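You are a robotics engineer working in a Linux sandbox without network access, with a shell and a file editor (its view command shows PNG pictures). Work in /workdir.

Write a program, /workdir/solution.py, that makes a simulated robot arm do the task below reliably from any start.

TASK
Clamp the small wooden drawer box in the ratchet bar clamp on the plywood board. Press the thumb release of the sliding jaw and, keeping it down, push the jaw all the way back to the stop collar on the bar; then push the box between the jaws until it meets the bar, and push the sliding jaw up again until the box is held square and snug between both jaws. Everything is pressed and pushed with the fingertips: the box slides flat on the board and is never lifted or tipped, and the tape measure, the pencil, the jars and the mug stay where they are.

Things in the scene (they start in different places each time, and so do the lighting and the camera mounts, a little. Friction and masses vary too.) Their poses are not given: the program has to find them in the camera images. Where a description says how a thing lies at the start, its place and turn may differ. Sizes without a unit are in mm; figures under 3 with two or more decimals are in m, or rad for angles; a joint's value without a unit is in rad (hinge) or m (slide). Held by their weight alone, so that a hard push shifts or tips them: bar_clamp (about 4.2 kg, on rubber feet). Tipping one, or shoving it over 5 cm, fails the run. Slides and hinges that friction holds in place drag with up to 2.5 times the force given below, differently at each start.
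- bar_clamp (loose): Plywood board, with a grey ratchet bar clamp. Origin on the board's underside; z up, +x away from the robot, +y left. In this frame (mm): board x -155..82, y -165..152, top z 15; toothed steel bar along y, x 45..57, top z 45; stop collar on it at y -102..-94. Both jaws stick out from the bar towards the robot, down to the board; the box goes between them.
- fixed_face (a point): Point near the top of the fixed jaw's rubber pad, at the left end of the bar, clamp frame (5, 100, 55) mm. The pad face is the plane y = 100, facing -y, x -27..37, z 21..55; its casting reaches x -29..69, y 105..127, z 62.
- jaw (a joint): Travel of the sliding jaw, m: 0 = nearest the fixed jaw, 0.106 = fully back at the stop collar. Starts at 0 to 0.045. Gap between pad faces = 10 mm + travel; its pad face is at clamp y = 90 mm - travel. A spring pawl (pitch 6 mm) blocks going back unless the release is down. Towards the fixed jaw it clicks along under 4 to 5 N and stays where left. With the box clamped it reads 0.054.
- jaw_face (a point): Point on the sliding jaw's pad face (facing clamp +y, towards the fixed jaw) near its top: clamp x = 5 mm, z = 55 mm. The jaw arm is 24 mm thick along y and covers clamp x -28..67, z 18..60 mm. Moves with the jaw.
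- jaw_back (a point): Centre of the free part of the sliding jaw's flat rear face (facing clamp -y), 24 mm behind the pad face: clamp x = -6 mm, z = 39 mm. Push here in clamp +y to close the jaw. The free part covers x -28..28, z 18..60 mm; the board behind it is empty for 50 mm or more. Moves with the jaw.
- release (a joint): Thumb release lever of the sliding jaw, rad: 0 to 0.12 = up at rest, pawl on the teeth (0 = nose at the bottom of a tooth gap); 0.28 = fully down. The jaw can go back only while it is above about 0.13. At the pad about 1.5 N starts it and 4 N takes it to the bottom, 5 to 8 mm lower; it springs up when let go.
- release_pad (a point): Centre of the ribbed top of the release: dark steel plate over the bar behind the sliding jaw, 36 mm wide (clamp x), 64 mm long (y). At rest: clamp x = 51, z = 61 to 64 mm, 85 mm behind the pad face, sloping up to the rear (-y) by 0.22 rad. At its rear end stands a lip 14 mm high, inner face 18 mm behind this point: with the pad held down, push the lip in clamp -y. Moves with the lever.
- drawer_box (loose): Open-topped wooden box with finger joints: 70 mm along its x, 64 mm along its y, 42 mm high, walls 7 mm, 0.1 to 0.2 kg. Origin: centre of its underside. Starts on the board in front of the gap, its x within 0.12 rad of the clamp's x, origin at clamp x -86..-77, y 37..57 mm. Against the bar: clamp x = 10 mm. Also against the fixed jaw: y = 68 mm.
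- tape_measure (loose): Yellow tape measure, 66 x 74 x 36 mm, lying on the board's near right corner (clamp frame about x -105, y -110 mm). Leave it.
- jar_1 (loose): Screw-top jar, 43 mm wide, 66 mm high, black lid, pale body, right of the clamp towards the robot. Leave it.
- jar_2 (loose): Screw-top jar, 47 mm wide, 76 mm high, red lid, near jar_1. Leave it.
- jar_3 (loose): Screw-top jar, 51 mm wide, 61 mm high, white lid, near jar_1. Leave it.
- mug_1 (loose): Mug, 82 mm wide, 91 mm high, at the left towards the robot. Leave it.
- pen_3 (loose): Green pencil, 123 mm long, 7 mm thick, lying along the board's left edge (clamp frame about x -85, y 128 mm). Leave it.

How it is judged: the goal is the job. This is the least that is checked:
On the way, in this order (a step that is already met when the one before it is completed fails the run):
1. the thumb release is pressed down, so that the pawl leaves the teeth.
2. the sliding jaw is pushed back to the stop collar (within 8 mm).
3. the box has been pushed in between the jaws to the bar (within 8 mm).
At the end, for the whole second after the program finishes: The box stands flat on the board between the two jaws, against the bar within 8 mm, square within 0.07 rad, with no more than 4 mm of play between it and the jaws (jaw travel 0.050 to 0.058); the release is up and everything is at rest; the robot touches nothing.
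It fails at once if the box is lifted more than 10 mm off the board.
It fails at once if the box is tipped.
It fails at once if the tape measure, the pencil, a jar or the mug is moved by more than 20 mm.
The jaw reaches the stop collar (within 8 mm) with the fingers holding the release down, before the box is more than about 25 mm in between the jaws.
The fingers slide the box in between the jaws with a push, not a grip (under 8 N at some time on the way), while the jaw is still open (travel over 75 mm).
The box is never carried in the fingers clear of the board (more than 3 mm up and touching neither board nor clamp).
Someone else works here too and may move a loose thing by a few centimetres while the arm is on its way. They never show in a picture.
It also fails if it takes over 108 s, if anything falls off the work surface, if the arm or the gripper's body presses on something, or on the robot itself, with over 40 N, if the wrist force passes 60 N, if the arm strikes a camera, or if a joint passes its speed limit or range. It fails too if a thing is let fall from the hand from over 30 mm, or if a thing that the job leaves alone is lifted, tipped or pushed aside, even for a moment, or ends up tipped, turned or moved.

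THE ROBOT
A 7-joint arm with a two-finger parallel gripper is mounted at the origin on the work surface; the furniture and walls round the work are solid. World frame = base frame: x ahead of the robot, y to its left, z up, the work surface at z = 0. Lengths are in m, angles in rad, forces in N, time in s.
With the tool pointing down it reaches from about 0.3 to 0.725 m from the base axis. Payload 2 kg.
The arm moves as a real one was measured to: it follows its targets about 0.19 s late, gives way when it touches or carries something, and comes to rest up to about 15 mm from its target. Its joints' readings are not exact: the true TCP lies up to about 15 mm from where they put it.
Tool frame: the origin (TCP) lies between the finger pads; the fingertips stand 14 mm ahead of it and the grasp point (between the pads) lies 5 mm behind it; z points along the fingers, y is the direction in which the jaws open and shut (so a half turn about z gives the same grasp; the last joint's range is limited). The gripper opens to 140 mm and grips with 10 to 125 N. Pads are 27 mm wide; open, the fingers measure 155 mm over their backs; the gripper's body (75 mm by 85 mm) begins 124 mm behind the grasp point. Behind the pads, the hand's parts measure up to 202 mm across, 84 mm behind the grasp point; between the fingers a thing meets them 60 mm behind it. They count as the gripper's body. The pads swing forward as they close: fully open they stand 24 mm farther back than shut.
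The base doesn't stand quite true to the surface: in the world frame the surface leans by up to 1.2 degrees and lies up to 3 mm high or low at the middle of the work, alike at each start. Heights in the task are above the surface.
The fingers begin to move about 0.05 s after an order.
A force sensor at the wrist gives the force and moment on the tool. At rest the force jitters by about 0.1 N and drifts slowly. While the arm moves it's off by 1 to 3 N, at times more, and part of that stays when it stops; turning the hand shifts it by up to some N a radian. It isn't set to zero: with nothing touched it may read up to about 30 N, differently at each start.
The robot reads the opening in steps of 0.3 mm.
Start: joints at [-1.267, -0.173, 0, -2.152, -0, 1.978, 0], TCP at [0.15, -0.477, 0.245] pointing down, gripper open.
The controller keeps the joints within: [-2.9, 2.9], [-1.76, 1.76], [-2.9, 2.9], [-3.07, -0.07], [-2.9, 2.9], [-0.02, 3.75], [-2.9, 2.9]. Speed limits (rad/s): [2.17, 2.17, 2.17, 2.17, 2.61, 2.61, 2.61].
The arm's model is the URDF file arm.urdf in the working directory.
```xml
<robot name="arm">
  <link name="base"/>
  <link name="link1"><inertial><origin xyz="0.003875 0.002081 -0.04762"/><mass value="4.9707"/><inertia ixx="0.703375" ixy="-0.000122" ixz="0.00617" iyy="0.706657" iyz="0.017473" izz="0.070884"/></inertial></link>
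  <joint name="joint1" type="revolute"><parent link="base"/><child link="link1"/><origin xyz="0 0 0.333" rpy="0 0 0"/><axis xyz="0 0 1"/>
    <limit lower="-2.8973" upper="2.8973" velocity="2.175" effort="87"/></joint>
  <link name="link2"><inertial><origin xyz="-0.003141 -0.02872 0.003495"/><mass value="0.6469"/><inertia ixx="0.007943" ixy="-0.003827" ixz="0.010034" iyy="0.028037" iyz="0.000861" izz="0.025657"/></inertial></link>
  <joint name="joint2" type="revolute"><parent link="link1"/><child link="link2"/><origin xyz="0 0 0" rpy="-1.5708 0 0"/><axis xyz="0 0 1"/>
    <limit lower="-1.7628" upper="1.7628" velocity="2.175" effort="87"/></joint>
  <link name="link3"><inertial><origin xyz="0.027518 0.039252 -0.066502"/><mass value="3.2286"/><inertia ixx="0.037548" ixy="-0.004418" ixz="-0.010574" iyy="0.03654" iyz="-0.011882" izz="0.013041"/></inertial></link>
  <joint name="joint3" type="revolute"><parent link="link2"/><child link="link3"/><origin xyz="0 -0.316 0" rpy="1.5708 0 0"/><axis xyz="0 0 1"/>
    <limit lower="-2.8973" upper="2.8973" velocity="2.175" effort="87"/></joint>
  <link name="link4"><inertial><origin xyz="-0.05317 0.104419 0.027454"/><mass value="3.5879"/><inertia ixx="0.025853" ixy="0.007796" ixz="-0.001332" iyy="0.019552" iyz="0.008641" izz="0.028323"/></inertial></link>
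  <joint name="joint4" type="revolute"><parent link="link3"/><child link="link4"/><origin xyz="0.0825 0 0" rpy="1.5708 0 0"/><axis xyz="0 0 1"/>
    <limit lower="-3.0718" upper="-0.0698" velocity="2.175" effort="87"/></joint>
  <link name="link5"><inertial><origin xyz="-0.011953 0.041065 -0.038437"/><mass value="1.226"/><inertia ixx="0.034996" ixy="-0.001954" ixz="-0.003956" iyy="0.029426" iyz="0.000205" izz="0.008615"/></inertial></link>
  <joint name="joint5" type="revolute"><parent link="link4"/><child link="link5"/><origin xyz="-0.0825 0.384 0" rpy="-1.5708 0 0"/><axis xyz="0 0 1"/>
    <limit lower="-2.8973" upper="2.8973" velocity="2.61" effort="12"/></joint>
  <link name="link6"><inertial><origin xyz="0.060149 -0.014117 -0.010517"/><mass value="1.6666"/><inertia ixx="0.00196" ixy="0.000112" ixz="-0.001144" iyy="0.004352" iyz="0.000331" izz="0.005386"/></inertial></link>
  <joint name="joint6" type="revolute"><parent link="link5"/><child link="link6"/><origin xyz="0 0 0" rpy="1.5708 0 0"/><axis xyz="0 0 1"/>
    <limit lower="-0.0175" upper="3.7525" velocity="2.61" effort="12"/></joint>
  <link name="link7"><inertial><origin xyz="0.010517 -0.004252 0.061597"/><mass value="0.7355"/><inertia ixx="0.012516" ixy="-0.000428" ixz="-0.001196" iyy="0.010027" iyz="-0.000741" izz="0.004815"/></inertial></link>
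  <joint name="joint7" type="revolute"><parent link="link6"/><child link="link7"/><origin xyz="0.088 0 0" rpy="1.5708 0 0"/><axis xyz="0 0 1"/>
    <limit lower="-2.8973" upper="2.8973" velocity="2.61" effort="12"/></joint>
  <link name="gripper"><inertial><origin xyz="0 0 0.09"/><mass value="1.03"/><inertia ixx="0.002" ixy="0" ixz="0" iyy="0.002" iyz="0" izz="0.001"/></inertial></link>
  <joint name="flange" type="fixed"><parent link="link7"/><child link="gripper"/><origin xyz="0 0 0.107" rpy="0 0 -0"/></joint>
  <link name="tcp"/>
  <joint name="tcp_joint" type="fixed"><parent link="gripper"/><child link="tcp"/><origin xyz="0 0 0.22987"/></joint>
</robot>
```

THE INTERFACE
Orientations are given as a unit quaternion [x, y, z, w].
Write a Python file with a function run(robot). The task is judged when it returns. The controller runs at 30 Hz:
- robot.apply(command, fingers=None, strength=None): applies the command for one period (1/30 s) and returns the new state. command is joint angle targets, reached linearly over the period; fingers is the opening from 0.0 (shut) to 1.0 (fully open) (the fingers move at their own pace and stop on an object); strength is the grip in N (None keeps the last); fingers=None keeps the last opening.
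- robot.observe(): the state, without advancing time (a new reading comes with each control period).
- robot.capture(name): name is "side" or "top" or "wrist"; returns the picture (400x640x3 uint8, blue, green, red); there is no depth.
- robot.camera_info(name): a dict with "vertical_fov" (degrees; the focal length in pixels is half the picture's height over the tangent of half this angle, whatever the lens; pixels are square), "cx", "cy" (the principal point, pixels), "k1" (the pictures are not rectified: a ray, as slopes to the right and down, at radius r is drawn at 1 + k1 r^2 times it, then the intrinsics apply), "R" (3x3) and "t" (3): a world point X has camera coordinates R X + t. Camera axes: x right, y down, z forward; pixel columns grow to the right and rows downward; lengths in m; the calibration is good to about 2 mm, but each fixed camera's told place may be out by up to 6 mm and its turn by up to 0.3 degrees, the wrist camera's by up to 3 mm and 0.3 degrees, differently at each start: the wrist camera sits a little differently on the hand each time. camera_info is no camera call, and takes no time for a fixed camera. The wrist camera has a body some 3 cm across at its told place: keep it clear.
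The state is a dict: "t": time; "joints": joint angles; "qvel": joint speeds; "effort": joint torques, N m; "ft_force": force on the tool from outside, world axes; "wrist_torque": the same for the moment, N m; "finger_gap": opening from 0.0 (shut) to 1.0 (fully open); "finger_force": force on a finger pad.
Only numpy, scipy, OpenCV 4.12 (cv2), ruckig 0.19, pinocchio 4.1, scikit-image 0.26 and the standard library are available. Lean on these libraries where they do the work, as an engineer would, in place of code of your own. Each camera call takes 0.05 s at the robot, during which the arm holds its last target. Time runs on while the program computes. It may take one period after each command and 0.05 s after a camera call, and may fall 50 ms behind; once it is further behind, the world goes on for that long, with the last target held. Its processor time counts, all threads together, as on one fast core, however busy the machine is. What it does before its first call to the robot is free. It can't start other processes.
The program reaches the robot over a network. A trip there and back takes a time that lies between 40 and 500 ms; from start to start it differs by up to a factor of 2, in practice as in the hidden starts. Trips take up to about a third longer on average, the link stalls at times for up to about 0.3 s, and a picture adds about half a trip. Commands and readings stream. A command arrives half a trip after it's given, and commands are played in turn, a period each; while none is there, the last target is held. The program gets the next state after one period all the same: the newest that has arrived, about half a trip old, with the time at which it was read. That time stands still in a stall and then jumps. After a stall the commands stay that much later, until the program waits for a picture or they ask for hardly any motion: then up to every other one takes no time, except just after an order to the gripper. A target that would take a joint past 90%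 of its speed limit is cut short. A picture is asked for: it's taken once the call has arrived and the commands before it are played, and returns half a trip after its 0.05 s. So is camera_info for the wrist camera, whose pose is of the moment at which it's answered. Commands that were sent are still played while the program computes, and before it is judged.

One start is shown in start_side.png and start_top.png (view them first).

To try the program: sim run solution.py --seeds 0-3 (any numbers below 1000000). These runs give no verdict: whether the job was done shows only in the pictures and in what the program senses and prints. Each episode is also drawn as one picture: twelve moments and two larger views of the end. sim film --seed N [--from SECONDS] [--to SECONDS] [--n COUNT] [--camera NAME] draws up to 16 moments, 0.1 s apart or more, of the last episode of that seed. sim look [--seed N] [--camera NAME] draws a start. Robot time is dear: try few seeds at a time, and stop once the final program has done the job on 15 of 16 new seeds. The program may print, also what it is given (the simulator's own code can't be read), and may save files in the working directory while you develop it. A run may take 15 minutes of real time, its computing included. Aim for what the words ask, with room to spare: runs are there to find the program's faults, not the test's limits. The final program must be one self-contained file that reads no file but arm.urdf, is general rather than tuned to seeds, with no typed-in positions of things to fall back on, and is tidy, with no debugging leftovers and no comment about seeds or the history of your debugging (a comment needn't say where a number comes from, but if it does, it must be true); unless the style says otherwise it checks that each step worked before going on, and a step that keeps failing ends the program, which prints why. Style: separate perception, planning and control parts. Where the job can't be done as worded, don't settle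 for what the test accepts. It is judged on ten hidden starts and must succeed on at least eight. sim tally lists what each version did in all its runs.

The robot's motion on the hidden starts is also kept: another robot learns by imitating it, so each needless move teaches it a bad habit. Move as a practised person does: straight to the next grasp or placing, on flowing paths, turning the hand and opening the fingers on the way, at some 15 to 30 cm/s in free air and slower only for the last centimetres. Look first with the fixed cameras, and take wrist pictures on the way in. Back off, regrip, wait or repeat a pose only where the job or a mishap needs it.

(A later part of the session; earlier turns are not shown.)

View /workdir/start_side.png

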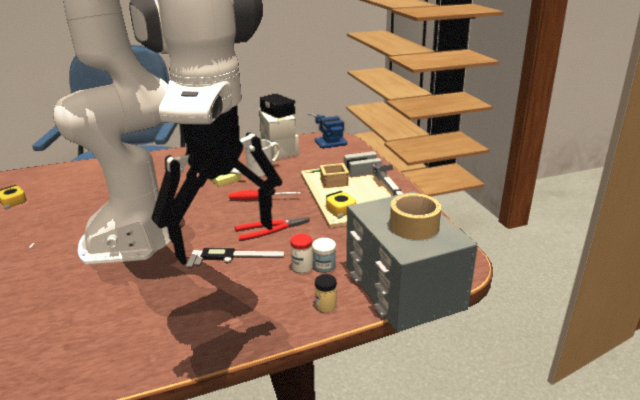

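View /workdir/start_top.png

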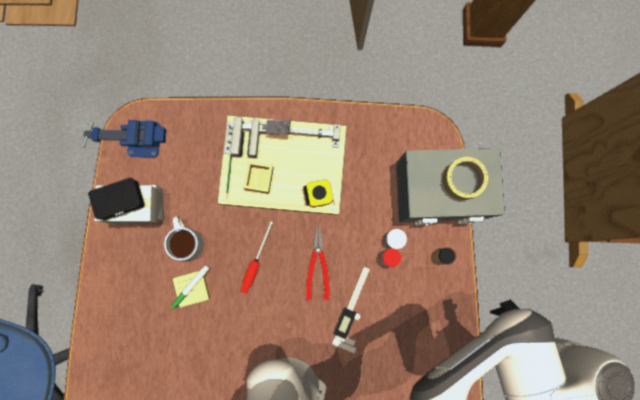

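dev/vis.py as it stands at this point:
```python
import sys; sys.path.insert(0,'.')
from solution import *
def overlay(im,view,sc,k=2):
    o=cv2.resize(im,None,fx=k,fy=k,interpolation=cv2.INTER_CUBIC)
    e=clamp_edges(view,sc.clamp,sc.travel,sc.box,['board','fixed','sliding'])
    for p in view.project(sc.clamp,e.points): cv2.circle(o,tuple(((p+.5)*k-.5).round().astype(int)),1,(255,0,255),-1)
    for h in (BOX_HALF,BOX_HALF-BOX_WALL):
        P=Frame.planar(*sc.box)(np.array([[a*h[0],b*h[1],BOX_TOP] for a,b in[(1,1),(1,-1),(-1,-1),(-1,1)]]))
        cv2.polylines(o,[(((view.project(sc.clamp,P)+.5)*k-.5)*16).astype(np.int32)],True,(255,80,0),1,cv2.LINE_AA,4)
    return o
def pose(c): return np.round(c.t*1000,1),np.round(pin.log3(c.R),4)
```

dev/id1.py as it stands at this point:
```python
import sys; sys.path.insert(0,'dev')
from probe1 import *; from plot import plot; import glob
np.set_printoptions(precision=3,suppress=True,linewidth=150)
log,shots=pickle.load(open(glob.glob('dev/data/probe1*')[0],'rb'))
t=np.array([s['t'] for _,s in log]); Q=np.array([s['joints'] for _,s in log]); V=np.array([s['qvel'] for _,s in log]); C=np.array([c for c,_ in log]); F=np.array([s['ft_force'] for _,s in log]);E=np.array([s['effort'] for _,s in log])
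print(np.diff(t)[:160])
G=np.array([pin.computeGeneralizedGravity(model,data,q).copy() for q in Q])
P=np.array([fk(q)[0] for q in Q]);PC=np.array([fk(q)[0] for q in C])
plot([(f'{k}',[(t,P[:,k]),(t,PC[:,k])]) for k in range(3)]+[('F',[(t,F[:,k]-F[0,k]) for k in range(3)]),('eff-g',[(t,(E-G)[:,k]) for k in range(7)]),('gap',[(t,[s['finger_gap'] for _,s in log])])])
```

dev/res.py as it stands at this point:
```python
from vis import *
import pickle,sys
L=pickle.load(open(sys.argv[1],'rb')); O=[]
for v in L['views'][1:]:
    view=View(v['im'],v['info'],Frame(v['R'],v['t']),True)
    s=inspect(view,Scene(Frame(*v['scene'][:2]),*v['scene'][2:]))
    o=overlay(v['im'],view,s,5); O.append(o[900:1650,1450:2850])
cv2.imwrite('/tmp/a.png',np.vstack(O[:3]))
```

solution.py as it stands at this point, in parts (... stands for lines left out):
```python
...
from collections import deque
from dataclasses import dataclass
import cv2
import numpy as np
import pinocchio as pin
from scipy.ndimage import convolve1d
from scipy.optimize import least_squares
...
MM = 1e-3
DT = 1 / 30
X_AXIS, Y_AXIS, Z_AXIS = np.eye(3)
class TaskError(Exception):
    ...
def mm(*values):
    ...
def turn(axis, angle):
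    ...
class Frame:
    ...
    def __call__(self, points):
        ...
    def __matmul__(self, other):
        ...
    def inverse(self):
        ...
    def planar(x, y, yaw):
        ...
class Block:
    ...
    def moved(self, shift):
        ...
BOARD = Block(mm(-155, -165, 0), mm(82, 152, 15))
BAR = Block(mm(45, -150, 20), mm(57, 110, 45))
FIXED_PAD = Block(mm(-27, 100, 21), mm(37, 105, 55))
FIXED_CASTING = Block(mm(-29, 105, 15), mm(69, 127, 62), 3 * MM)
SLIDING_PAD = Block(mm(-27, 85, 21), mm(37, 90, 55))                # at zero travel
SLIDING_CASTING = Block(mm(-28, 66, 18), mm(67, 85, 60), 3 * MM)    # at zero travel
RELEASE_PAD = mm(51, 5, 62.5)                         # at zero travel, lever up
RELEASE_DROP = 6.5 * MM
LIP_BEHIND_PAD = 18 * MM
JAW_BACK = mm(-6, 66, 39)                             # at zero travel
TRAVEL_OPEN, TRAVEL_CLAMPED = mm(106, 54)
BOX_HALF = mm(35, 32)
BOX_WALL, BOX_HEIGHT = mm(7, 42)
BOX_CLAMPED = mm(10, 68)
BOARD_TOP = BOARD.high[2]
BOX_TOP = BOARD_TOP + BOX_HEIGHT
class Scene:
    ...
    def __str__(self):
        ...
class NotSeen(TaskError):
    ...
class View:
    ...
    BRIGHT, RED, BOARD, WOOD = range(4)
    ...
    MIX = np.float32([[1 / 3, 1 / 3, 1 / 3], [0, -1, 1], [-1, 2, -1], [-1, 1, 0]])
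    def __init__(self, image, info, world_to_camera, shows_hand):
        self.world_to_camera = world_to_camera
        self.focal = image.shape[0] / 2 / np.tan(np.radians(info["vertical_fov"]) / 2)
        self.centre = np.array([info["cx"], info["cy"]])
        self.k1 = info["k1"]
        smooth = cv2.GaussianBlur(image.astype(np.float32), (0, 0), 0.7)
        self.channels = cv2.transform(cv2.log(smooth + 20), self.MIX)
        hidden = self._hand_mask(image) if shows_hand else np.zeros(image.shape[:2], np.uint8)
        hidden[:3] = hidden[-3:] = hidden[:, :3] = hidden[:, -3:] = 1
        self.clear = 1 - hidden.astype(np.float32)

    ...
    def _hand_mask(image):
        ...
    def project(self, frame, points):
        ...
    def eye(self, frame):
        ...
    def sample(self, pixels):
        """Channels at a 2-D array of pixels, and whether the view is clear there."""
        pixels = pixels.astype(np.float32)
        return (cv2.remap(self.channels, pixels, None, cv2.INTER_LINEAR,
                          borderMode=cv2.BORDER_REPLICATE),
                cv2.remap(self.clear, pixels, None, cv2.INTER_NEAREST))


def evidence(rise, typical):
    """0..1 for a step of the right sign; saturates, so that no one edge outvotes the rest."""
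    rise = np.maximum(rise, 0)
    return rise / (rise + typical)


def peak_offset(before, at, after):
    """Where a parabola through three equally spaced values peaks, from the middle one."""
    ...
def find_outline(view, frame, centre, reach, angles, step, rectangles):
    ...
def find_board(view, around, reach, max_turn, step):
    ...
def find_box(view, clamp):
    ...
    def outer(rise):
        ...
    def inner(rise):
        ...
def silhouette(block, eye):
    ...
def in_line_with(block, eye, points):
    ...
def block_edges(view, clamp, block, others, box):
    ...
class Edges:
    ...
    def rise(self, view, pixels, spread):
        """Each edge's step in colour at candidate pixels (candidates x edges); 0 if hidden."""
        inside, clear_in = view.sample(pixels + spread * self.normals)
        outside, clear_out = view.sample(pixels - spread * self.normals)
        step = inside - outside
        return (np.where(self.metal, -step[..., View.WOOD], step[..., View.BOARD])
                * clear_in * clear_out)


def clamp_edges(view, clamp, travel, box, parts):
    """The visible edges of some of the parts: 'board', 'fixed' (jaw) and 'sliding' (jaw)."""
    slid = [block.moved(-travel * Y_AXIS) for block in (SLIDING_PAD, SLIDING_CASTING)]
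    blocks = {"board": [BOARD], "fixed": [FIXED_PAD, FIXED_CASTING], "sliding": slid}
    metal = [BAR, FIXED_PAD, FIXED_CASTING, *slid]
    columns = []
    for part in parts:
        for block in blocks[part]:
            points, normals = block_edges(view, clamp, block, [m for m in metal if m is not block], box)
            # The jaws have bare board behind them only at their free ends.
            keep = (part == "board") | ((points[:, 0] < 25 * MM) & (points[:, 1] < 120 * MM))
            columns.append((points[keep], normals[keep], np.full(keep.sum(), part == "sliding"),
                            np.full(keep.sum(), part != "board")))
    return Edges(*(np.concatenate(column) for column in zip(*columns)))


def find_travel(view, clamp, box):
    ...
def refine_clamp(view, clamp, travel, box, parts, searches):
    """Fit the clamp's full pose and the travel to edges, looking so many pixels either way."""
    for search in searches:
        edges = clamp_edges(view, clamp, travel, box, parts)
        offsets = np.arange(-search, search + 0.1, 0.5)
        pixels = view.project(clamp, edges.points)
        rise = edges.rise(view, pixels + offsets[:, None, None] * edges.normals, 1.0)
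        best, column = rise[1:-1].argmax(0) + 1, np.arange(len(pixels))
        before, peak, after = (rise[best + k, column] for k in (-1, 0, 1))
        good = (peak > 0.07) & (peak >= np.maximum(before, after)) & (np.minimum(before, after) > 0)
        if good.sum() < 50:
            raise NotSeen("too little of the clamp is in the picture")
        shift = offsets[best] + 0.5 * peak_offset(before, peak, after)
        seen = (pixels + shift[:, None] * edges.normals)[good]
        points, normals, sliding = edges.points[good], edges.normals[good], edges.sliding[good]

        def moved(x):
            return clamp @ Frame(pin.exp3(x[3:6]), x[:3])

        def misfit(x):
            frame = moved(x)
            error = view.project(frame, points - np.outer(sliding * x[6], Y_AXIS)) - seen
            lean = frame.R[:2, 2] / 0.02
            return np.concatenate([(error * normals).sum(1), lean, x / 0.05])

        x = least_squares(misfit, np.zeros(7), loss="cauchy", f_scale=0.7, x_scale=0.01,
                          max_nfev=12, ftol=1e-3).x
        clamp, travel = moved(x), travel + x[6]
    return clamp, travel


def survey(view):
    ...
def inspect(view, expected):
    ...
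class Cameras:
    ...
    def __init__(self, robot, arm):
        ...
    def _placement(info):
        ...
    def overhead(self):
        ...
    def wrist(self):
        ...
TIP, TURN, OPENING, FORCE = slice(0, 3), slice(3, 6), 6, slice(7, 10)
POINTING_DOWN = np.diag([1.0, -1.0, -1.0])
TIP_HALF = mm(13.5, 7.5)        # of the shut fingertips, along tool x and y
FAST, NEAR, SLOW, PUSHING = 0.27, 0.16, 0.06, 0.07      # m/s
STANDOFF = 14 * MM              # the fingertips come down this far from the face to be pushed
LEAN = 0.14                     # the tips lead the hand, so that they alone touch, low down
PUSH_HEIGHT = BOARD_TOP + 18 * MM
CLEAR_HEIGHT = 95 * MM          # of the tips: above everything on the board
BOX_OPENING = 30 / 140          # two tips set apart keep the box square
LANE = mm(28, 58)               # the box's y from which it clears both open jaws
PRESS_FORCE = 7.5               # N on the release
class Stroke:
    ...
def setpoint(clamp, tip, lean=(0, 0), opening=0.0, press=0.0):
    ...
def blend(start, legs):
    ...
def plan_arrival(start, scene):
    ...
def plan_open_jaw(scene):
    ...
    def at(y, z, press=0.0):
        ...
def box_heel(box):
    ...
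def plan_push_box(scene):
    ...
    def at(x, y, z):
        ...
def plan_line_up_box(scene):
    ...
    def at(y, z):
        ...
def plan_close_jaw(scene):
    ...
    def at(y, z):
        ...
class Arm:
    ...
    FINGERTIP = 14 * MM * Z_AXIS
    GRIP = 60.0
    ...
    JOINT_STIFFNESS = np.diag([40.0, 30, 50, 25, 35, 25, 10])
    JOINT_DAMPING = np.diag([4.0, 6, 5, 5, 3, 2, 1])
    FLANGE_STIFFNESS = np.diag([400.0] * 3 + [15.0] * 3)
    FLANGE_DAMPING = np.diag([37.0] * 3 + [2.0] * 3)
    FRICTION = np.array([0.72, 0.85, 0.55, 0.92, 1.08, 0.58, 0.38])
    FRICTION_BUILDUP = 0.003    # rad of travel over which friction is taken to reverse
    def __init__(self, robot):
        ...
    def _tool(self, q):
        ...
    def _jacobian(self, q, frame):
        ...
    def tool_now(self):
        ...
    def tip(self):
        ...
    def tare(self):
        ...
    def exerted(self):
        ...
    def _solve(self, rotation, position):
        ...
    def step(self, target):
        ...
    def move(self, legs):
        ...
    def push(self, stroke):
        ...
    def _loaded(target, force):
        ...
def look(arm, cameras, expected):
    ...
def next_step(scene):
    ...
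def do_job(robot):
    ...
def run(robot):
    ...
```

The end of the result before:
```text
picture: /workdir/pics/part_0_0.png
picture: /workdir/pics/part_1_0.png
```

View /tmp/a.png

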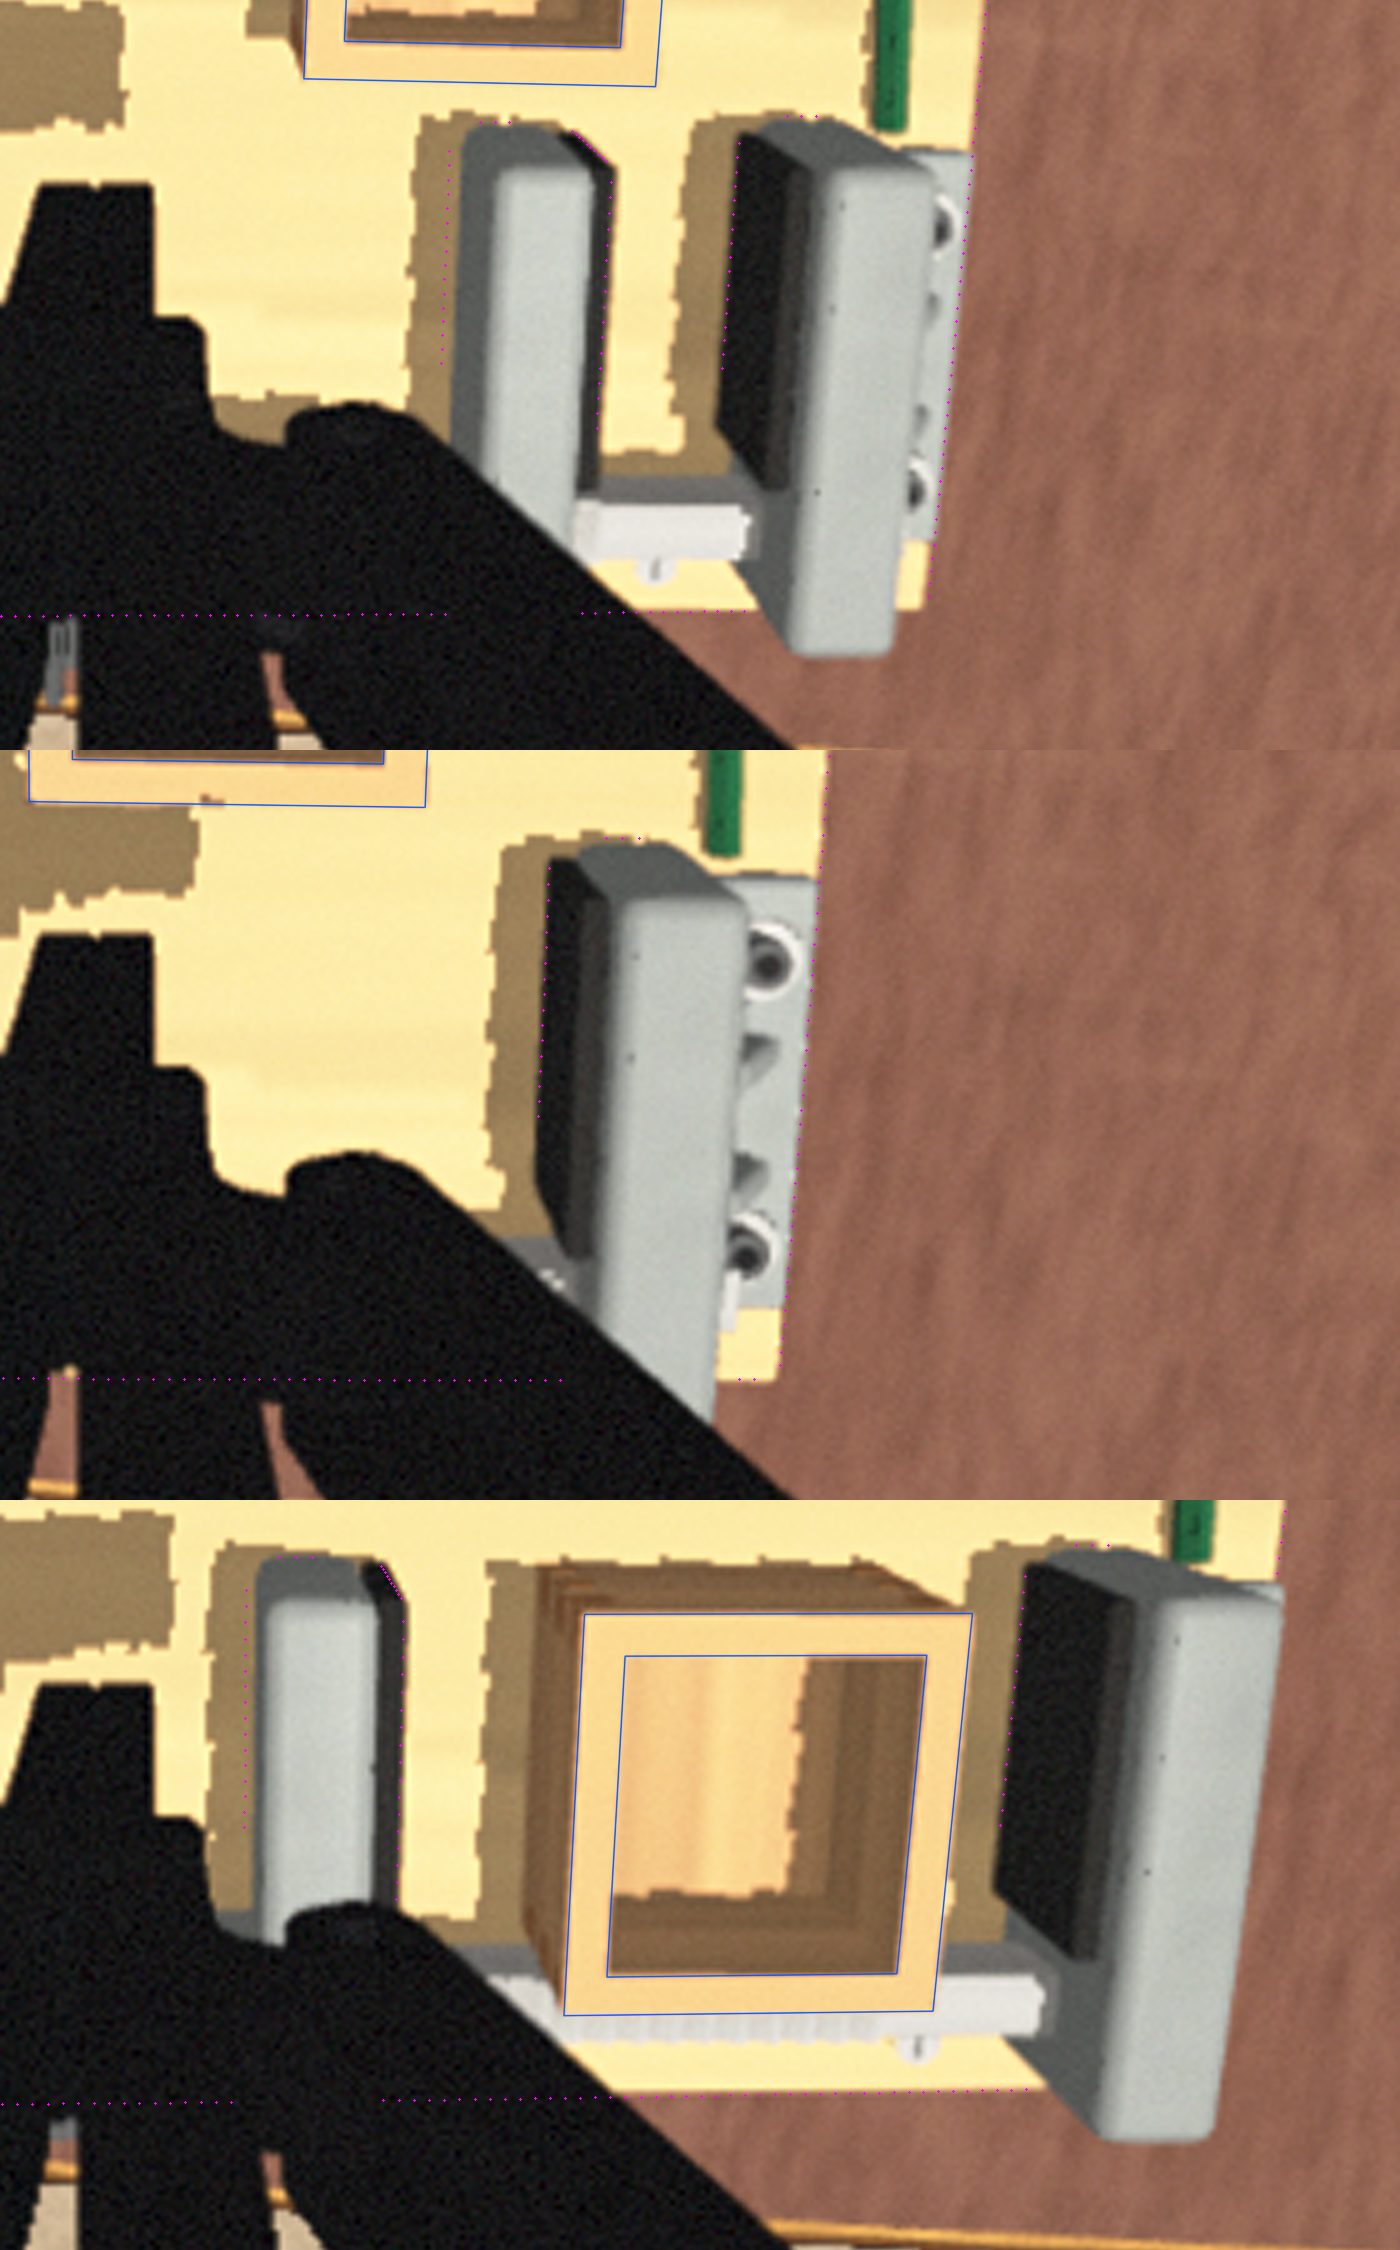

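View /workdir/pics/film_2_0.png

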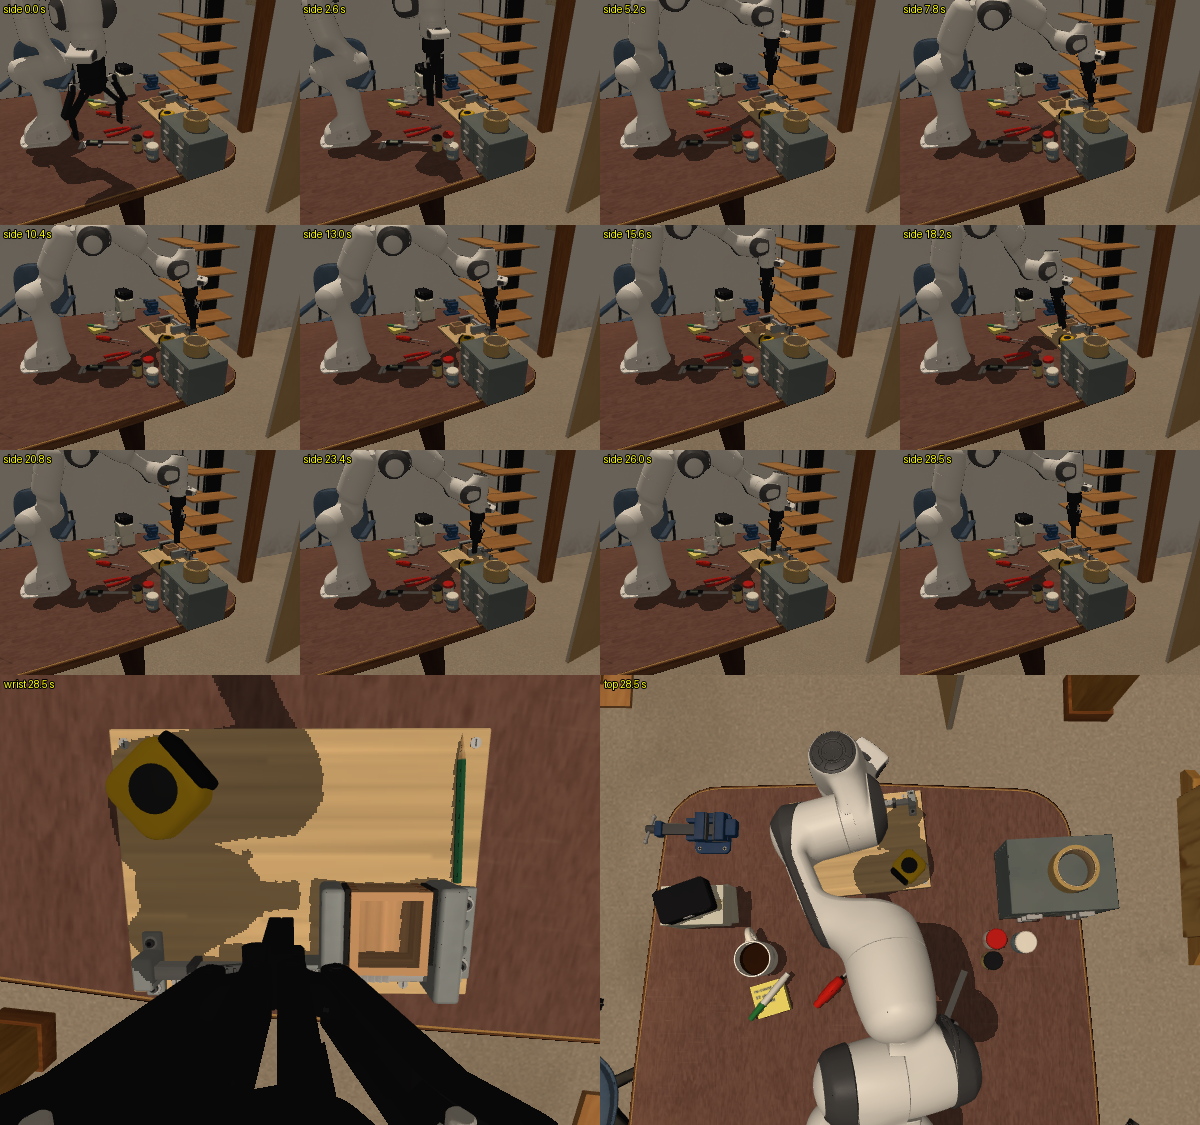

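```bash
cd /workdir; python3 - <<'EOF'
s=open('solution.py').read()
def rep(a,b):
    global s
    assert s.count(a)==1,a
    s=s.replace(a,b)
rep('''        smooth = cv2.GaussianBlur(image.astype(np.float32), (0, 0), 0.7)
        self.channels = cv2.transform(cv2.log(smooth + 20), self.MIX)''','''        self.smooth = cv2.GaussianBlur(image.astype(np.float32), (0, 0), 0.7)
        self.channels = cv2.transform(cv2.log(self.smooth + 20), self.MIX)''')
rep('''

def evidence(''','''
    def contrast(self, pixels, across):
        """Plain colour difference across a 2-D array of pixels."""
        first, second = (cv2.remap(self.smooth, np.float32(pixels + side * across), None,
                                   cv2.INTER_LINEAR) for side in (-1, 1))
        return np.linalg.norm(first - second, axis=-1)


def evidence(''')
a=s.index("        offsets = np.arange(-search"); b=s.index("        points, normals, sliding = edges")
s=s[:a]+'''        seen, good = edges.locate(view, view.project(clamp, edges.points), search)
        if good.sum() < 50:
            raise NotSeen("too little of the clamp is in the picture")
        seen = seen[good]
'''+s[b:]
rep('''                * clear_in * clear_out)
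''','''                * clear_in * clear_out)

    def locate(self, view, pixels, search):
        """Where each edge lies within so many pixels along its normal, and if it was found.

        Colour ratios pick the edge. They lean to its dark side, so plain contrast places it.
        """
        def best(measure, centres, reach):
            offsets = np.arange(-reach, reach + 0.1, 0.5)
            values = measure(centres + offsets[:, None, None] * self.normals)
            index, column = values[1:-1].argmax(0) + 1, np.arange(len(centres))
            before, peak, after = (values[index + k, column] for k in (-1, 0, 1))
            shift = offsets[index] + 0.5 * peak_offset(before, peak, after)
            is_peak = (peak >= np.maximum(before, after)) & (np.minimum(before, after) > 0)
            return centres + shift[:, None] * self.normals, peak * is_peak

        picked, rise = best(lambda at: self.rise(view, at, 1.0), pixels, search)
        placed, contrast = best(lambda at: view.contrast(at, 0.7 * self.normals), picked, 2.0)
        return placed, (rise > 0.07) & (contrast > 0)
''')
rep("[4, 2.5])","[5, 3])")
open('solution.py','w').write(s)
EOF
cat > dev/res.py <<'EOF'
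from vis import *
import pickle,sys,glob
for fn in sys.argv[1:]:
  L=pickle.load(open(fn,'rb')); print(fn)
  for v in L['views'][1:]:
    if 'scene' not in v: continue
    view=View(v['im'],v['info'],Frame(v['R'],v['t']),True)
    s=inspect(view,Scene(Frame(*v['scene'][:2]),*v['scene'][2:])); print(pose(s.clamp),s)
    e=clamp_edges(view,s.clamp,s.travel,s.box,['board','fixed','sliding']); px=view.project(s.clamp,e.points); seen,g=e.locate(view,px,4); r=((seen-px)*e.normals).sum(1); P=e.points*1000+np.outer(e.sliding,[0,s.travel*1000,0])
    G=dict(near=P[:,0]<-154,far=P[:,0]>81,left=P[:,1]>151,right=P[:,1]<-164,fpad=e.metal&(abs(P[:,1]-100)<.1),fend=e.metal&(P[:,1]>100.5),spad=e.sliding&(abs(P[:,1]-90)<.1),srear=e.sliding&(P[:,1]<68.5),send=e.sliding&(P[:,1]>69)&(P[:,1]<89))
    print('     ',' '.join(f'{k}:{np.median(r[m&g]):.2f}({(m&g).sum()})' for k,m in G.items() if (m&g).any()))
EOF
python3 dev/res.py dev/data/run_a_*
cat > dev/tips.py <<'EOF'
from vis import *
import pickle,glob
log,shots=pickle.load(open(glob.glob('dev/data/probe1*')[0],'rb'))
class Rb:
    def observe(s): return s.s
r=Rb(); O=[]
for sh in [shots[2],shots[5]]:
    r.s=sh['s']; arm=Arm(r); v=View(sh['im'],sh['ci'],Frame(sh['ci']['R'],sh['ci']['t']),True); tool=arm.tool_now()
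    g=sh['s']['finger_gap']*70; z=14-24*(g>10)
    px=v.project(tool,np.array([mm(-13.5,y,z) for y in(-g-7.5,-g,g,g+7.5)])); print(px)
    o=cv2.resize(sh['im'],None,fx=5,fy=5,interpolation=cv2.INTER_CUBIC)
    for p in px: cv2.circle(o,tuple(((p+.5)*5-.5).round().astype(int)),3,(255,0,255),-1)
    O.append(o[1000:1400,750:2400])
cv2.imwrite('/tmp/a.png',np.vstack(O))
EOF
python3 dev/tips.py
```

View /tmp/a.png

View /workdir/pics/part_0_0.png

```text
dev/data/run_a_654fc6.pkl
(array([656. ,  60.4,   4.7]), array([-0.016 , -0.0232,  0.0929])) jaw travel 23.1 mm, box at (-78.0, 41.0) mm turned -0.014 rad
      near:-0.01(104) far:0.39(5) left:0.06(78) right:-0.00(69) fpad:-0.02(17) fend:-0.23(3) spad:0.29(27) srear:0.94(16) send:-1.03(3)
(array([655.2,  62.3,   4.5]), array([-0.009 , -0.0197,  0.0946])) jaw travel 106.7 mm, box at (-78.0, 41.5) mm turned -0.008 rad
      near:-0.03(104) far:-0.00(2) left:0.03(78) right:0.01(61) fpad:0.03(17) fend:0.02(2) spad:0.38(12) srear:0.17(24) send:0.16(3)
(array([655.2,  60.7,   3.1]), array([-0.0195, -0.0154,  0.0953])) jaw travel 107.7 mm, box at (9.7, 42.7) mm turned -0.003 rad
      near:0.03(104) far:0.28(25) left:-0.00(44) right:-0.13(68) fpad:0.33(17) fend:-0.99(3) spad:0.19(26) srear:0.53(10) send:-1.17(3)
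(array([655.3,  60.2,   3.6]), array([-0.0216, -0.0252,  0.0933])) jaw travel 55.6 mm, box at (10.5, 66.1) mm turned -0.001 rad
      near:-0.01(104) far:0.06(15) left:-0.01(78) right:0.02(69) fend:-0.67(3) srear:-0.13(4) send:-0.91(3)
[[441.30374849 220.52237044]
 [428.29931995 220.55092076]
 [183.89046902 220.59563174]
 [171.02662545 220.5716812 ]]
[[319.69504277 210.55324673]
 [307.85504819 210.55763535]
 [307.85504819 210.55763535]
 [296.02018307 210.56088735]]
```

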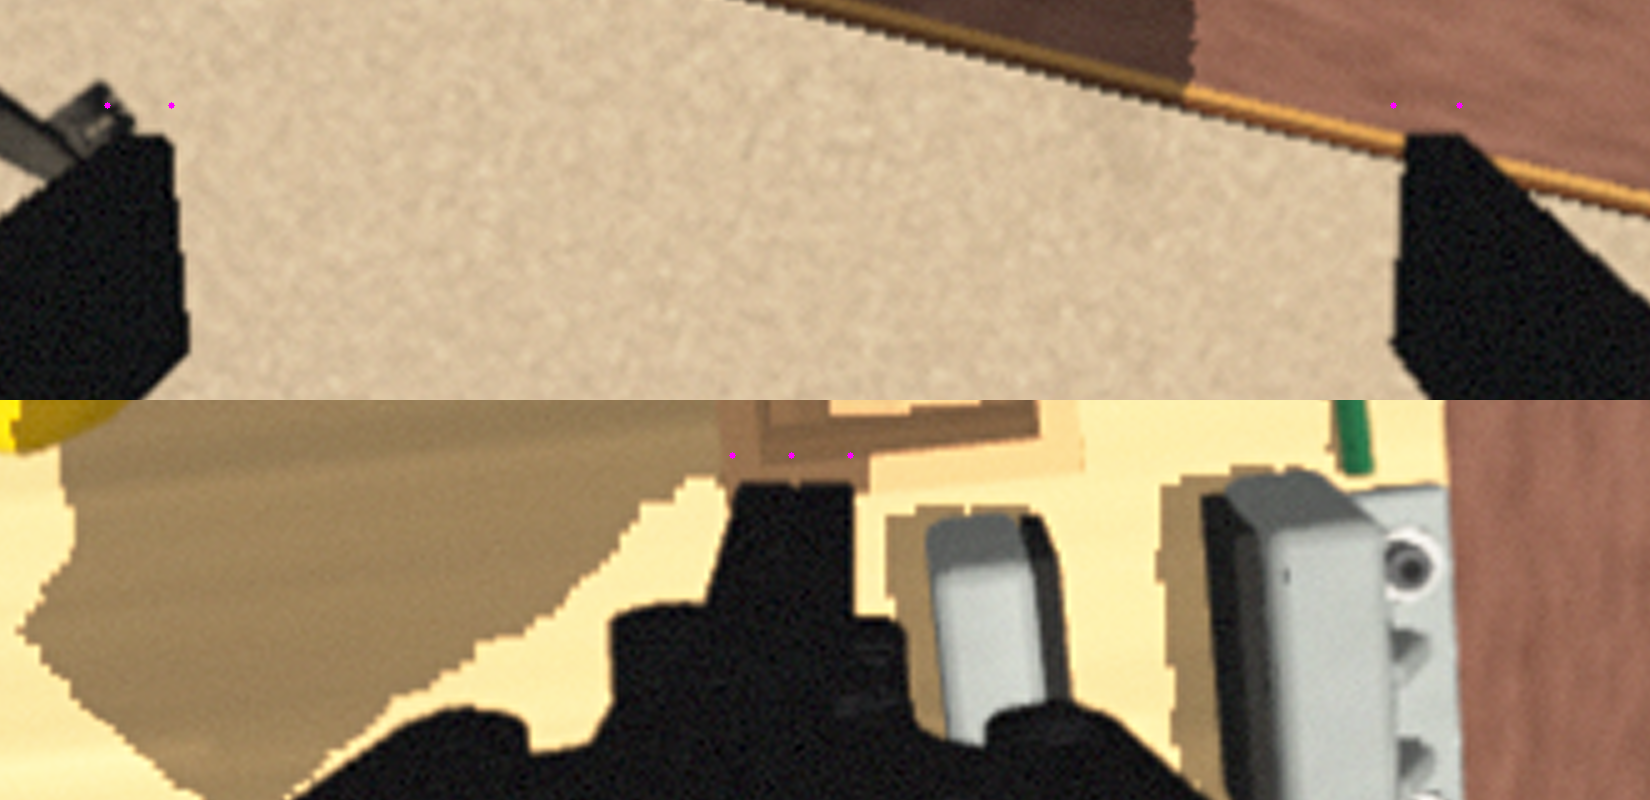

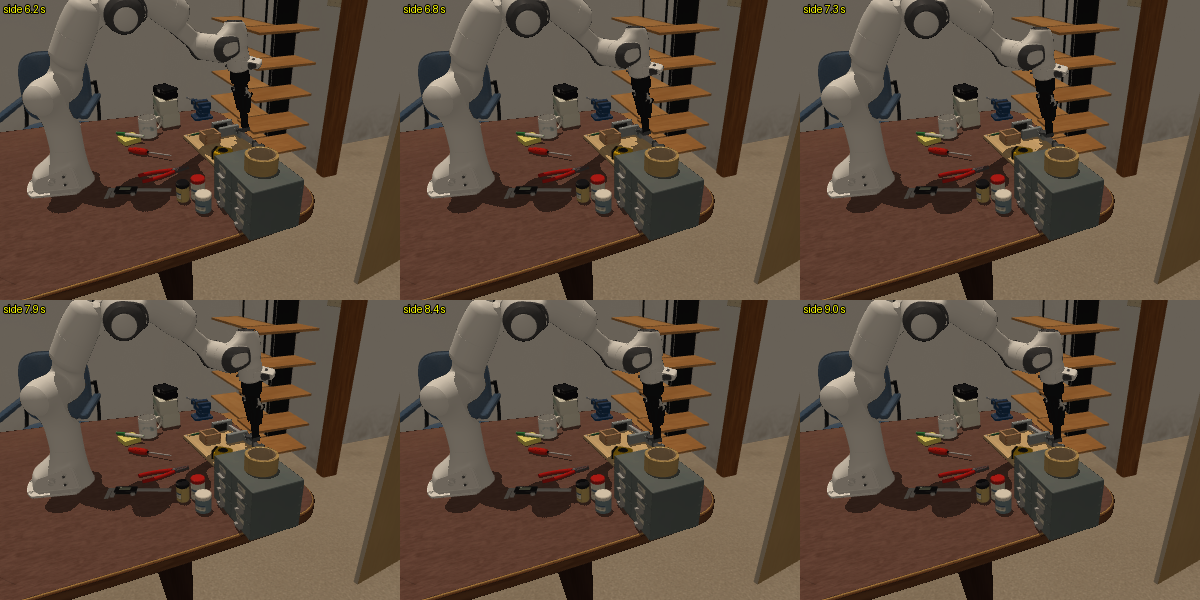

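```bash
cd /workdir; cat > dev/fin.py <<'EOF'
from vis import *
import pickle,sys
L=pickle.load(open(sys.argv[1],'rb')); v=L['views'][-1]
view=View(v['im'],v['info'],Frame(v['R'],v['t']),True)
s=inspect(view,Scene(Frame(*v['scene'][:2]),*v['scene'][2:])); k=9
o=overlay(v['im'],view,s,k)
for y,z,c in [(100,55,(0,255,0)),(100,21,(0,255,0)),(105,55,(0,255,255)),(36,55,(0,255,0)),(31,55,(0,255,255)),(36,21,(0,255,0))]:
    for p in view.project(s.clamp,np.array([mm(x,y,z) for x in range(-27,38,8)])): cv2.circle(o,tuple(((p+.5)*k-.5).round().astype(int)),2,c,-1)
c=(view.project(s.clamp,mm(5,65,50))*k).astype(int)
cv2.imwrite('/tmp/a.png',o[c[1]-500:c[1]+500,c[0]-800:c[0]+800])
EOF
python3 dev/fin.py dev/data/run_a_*
```

View /tmp/a.png

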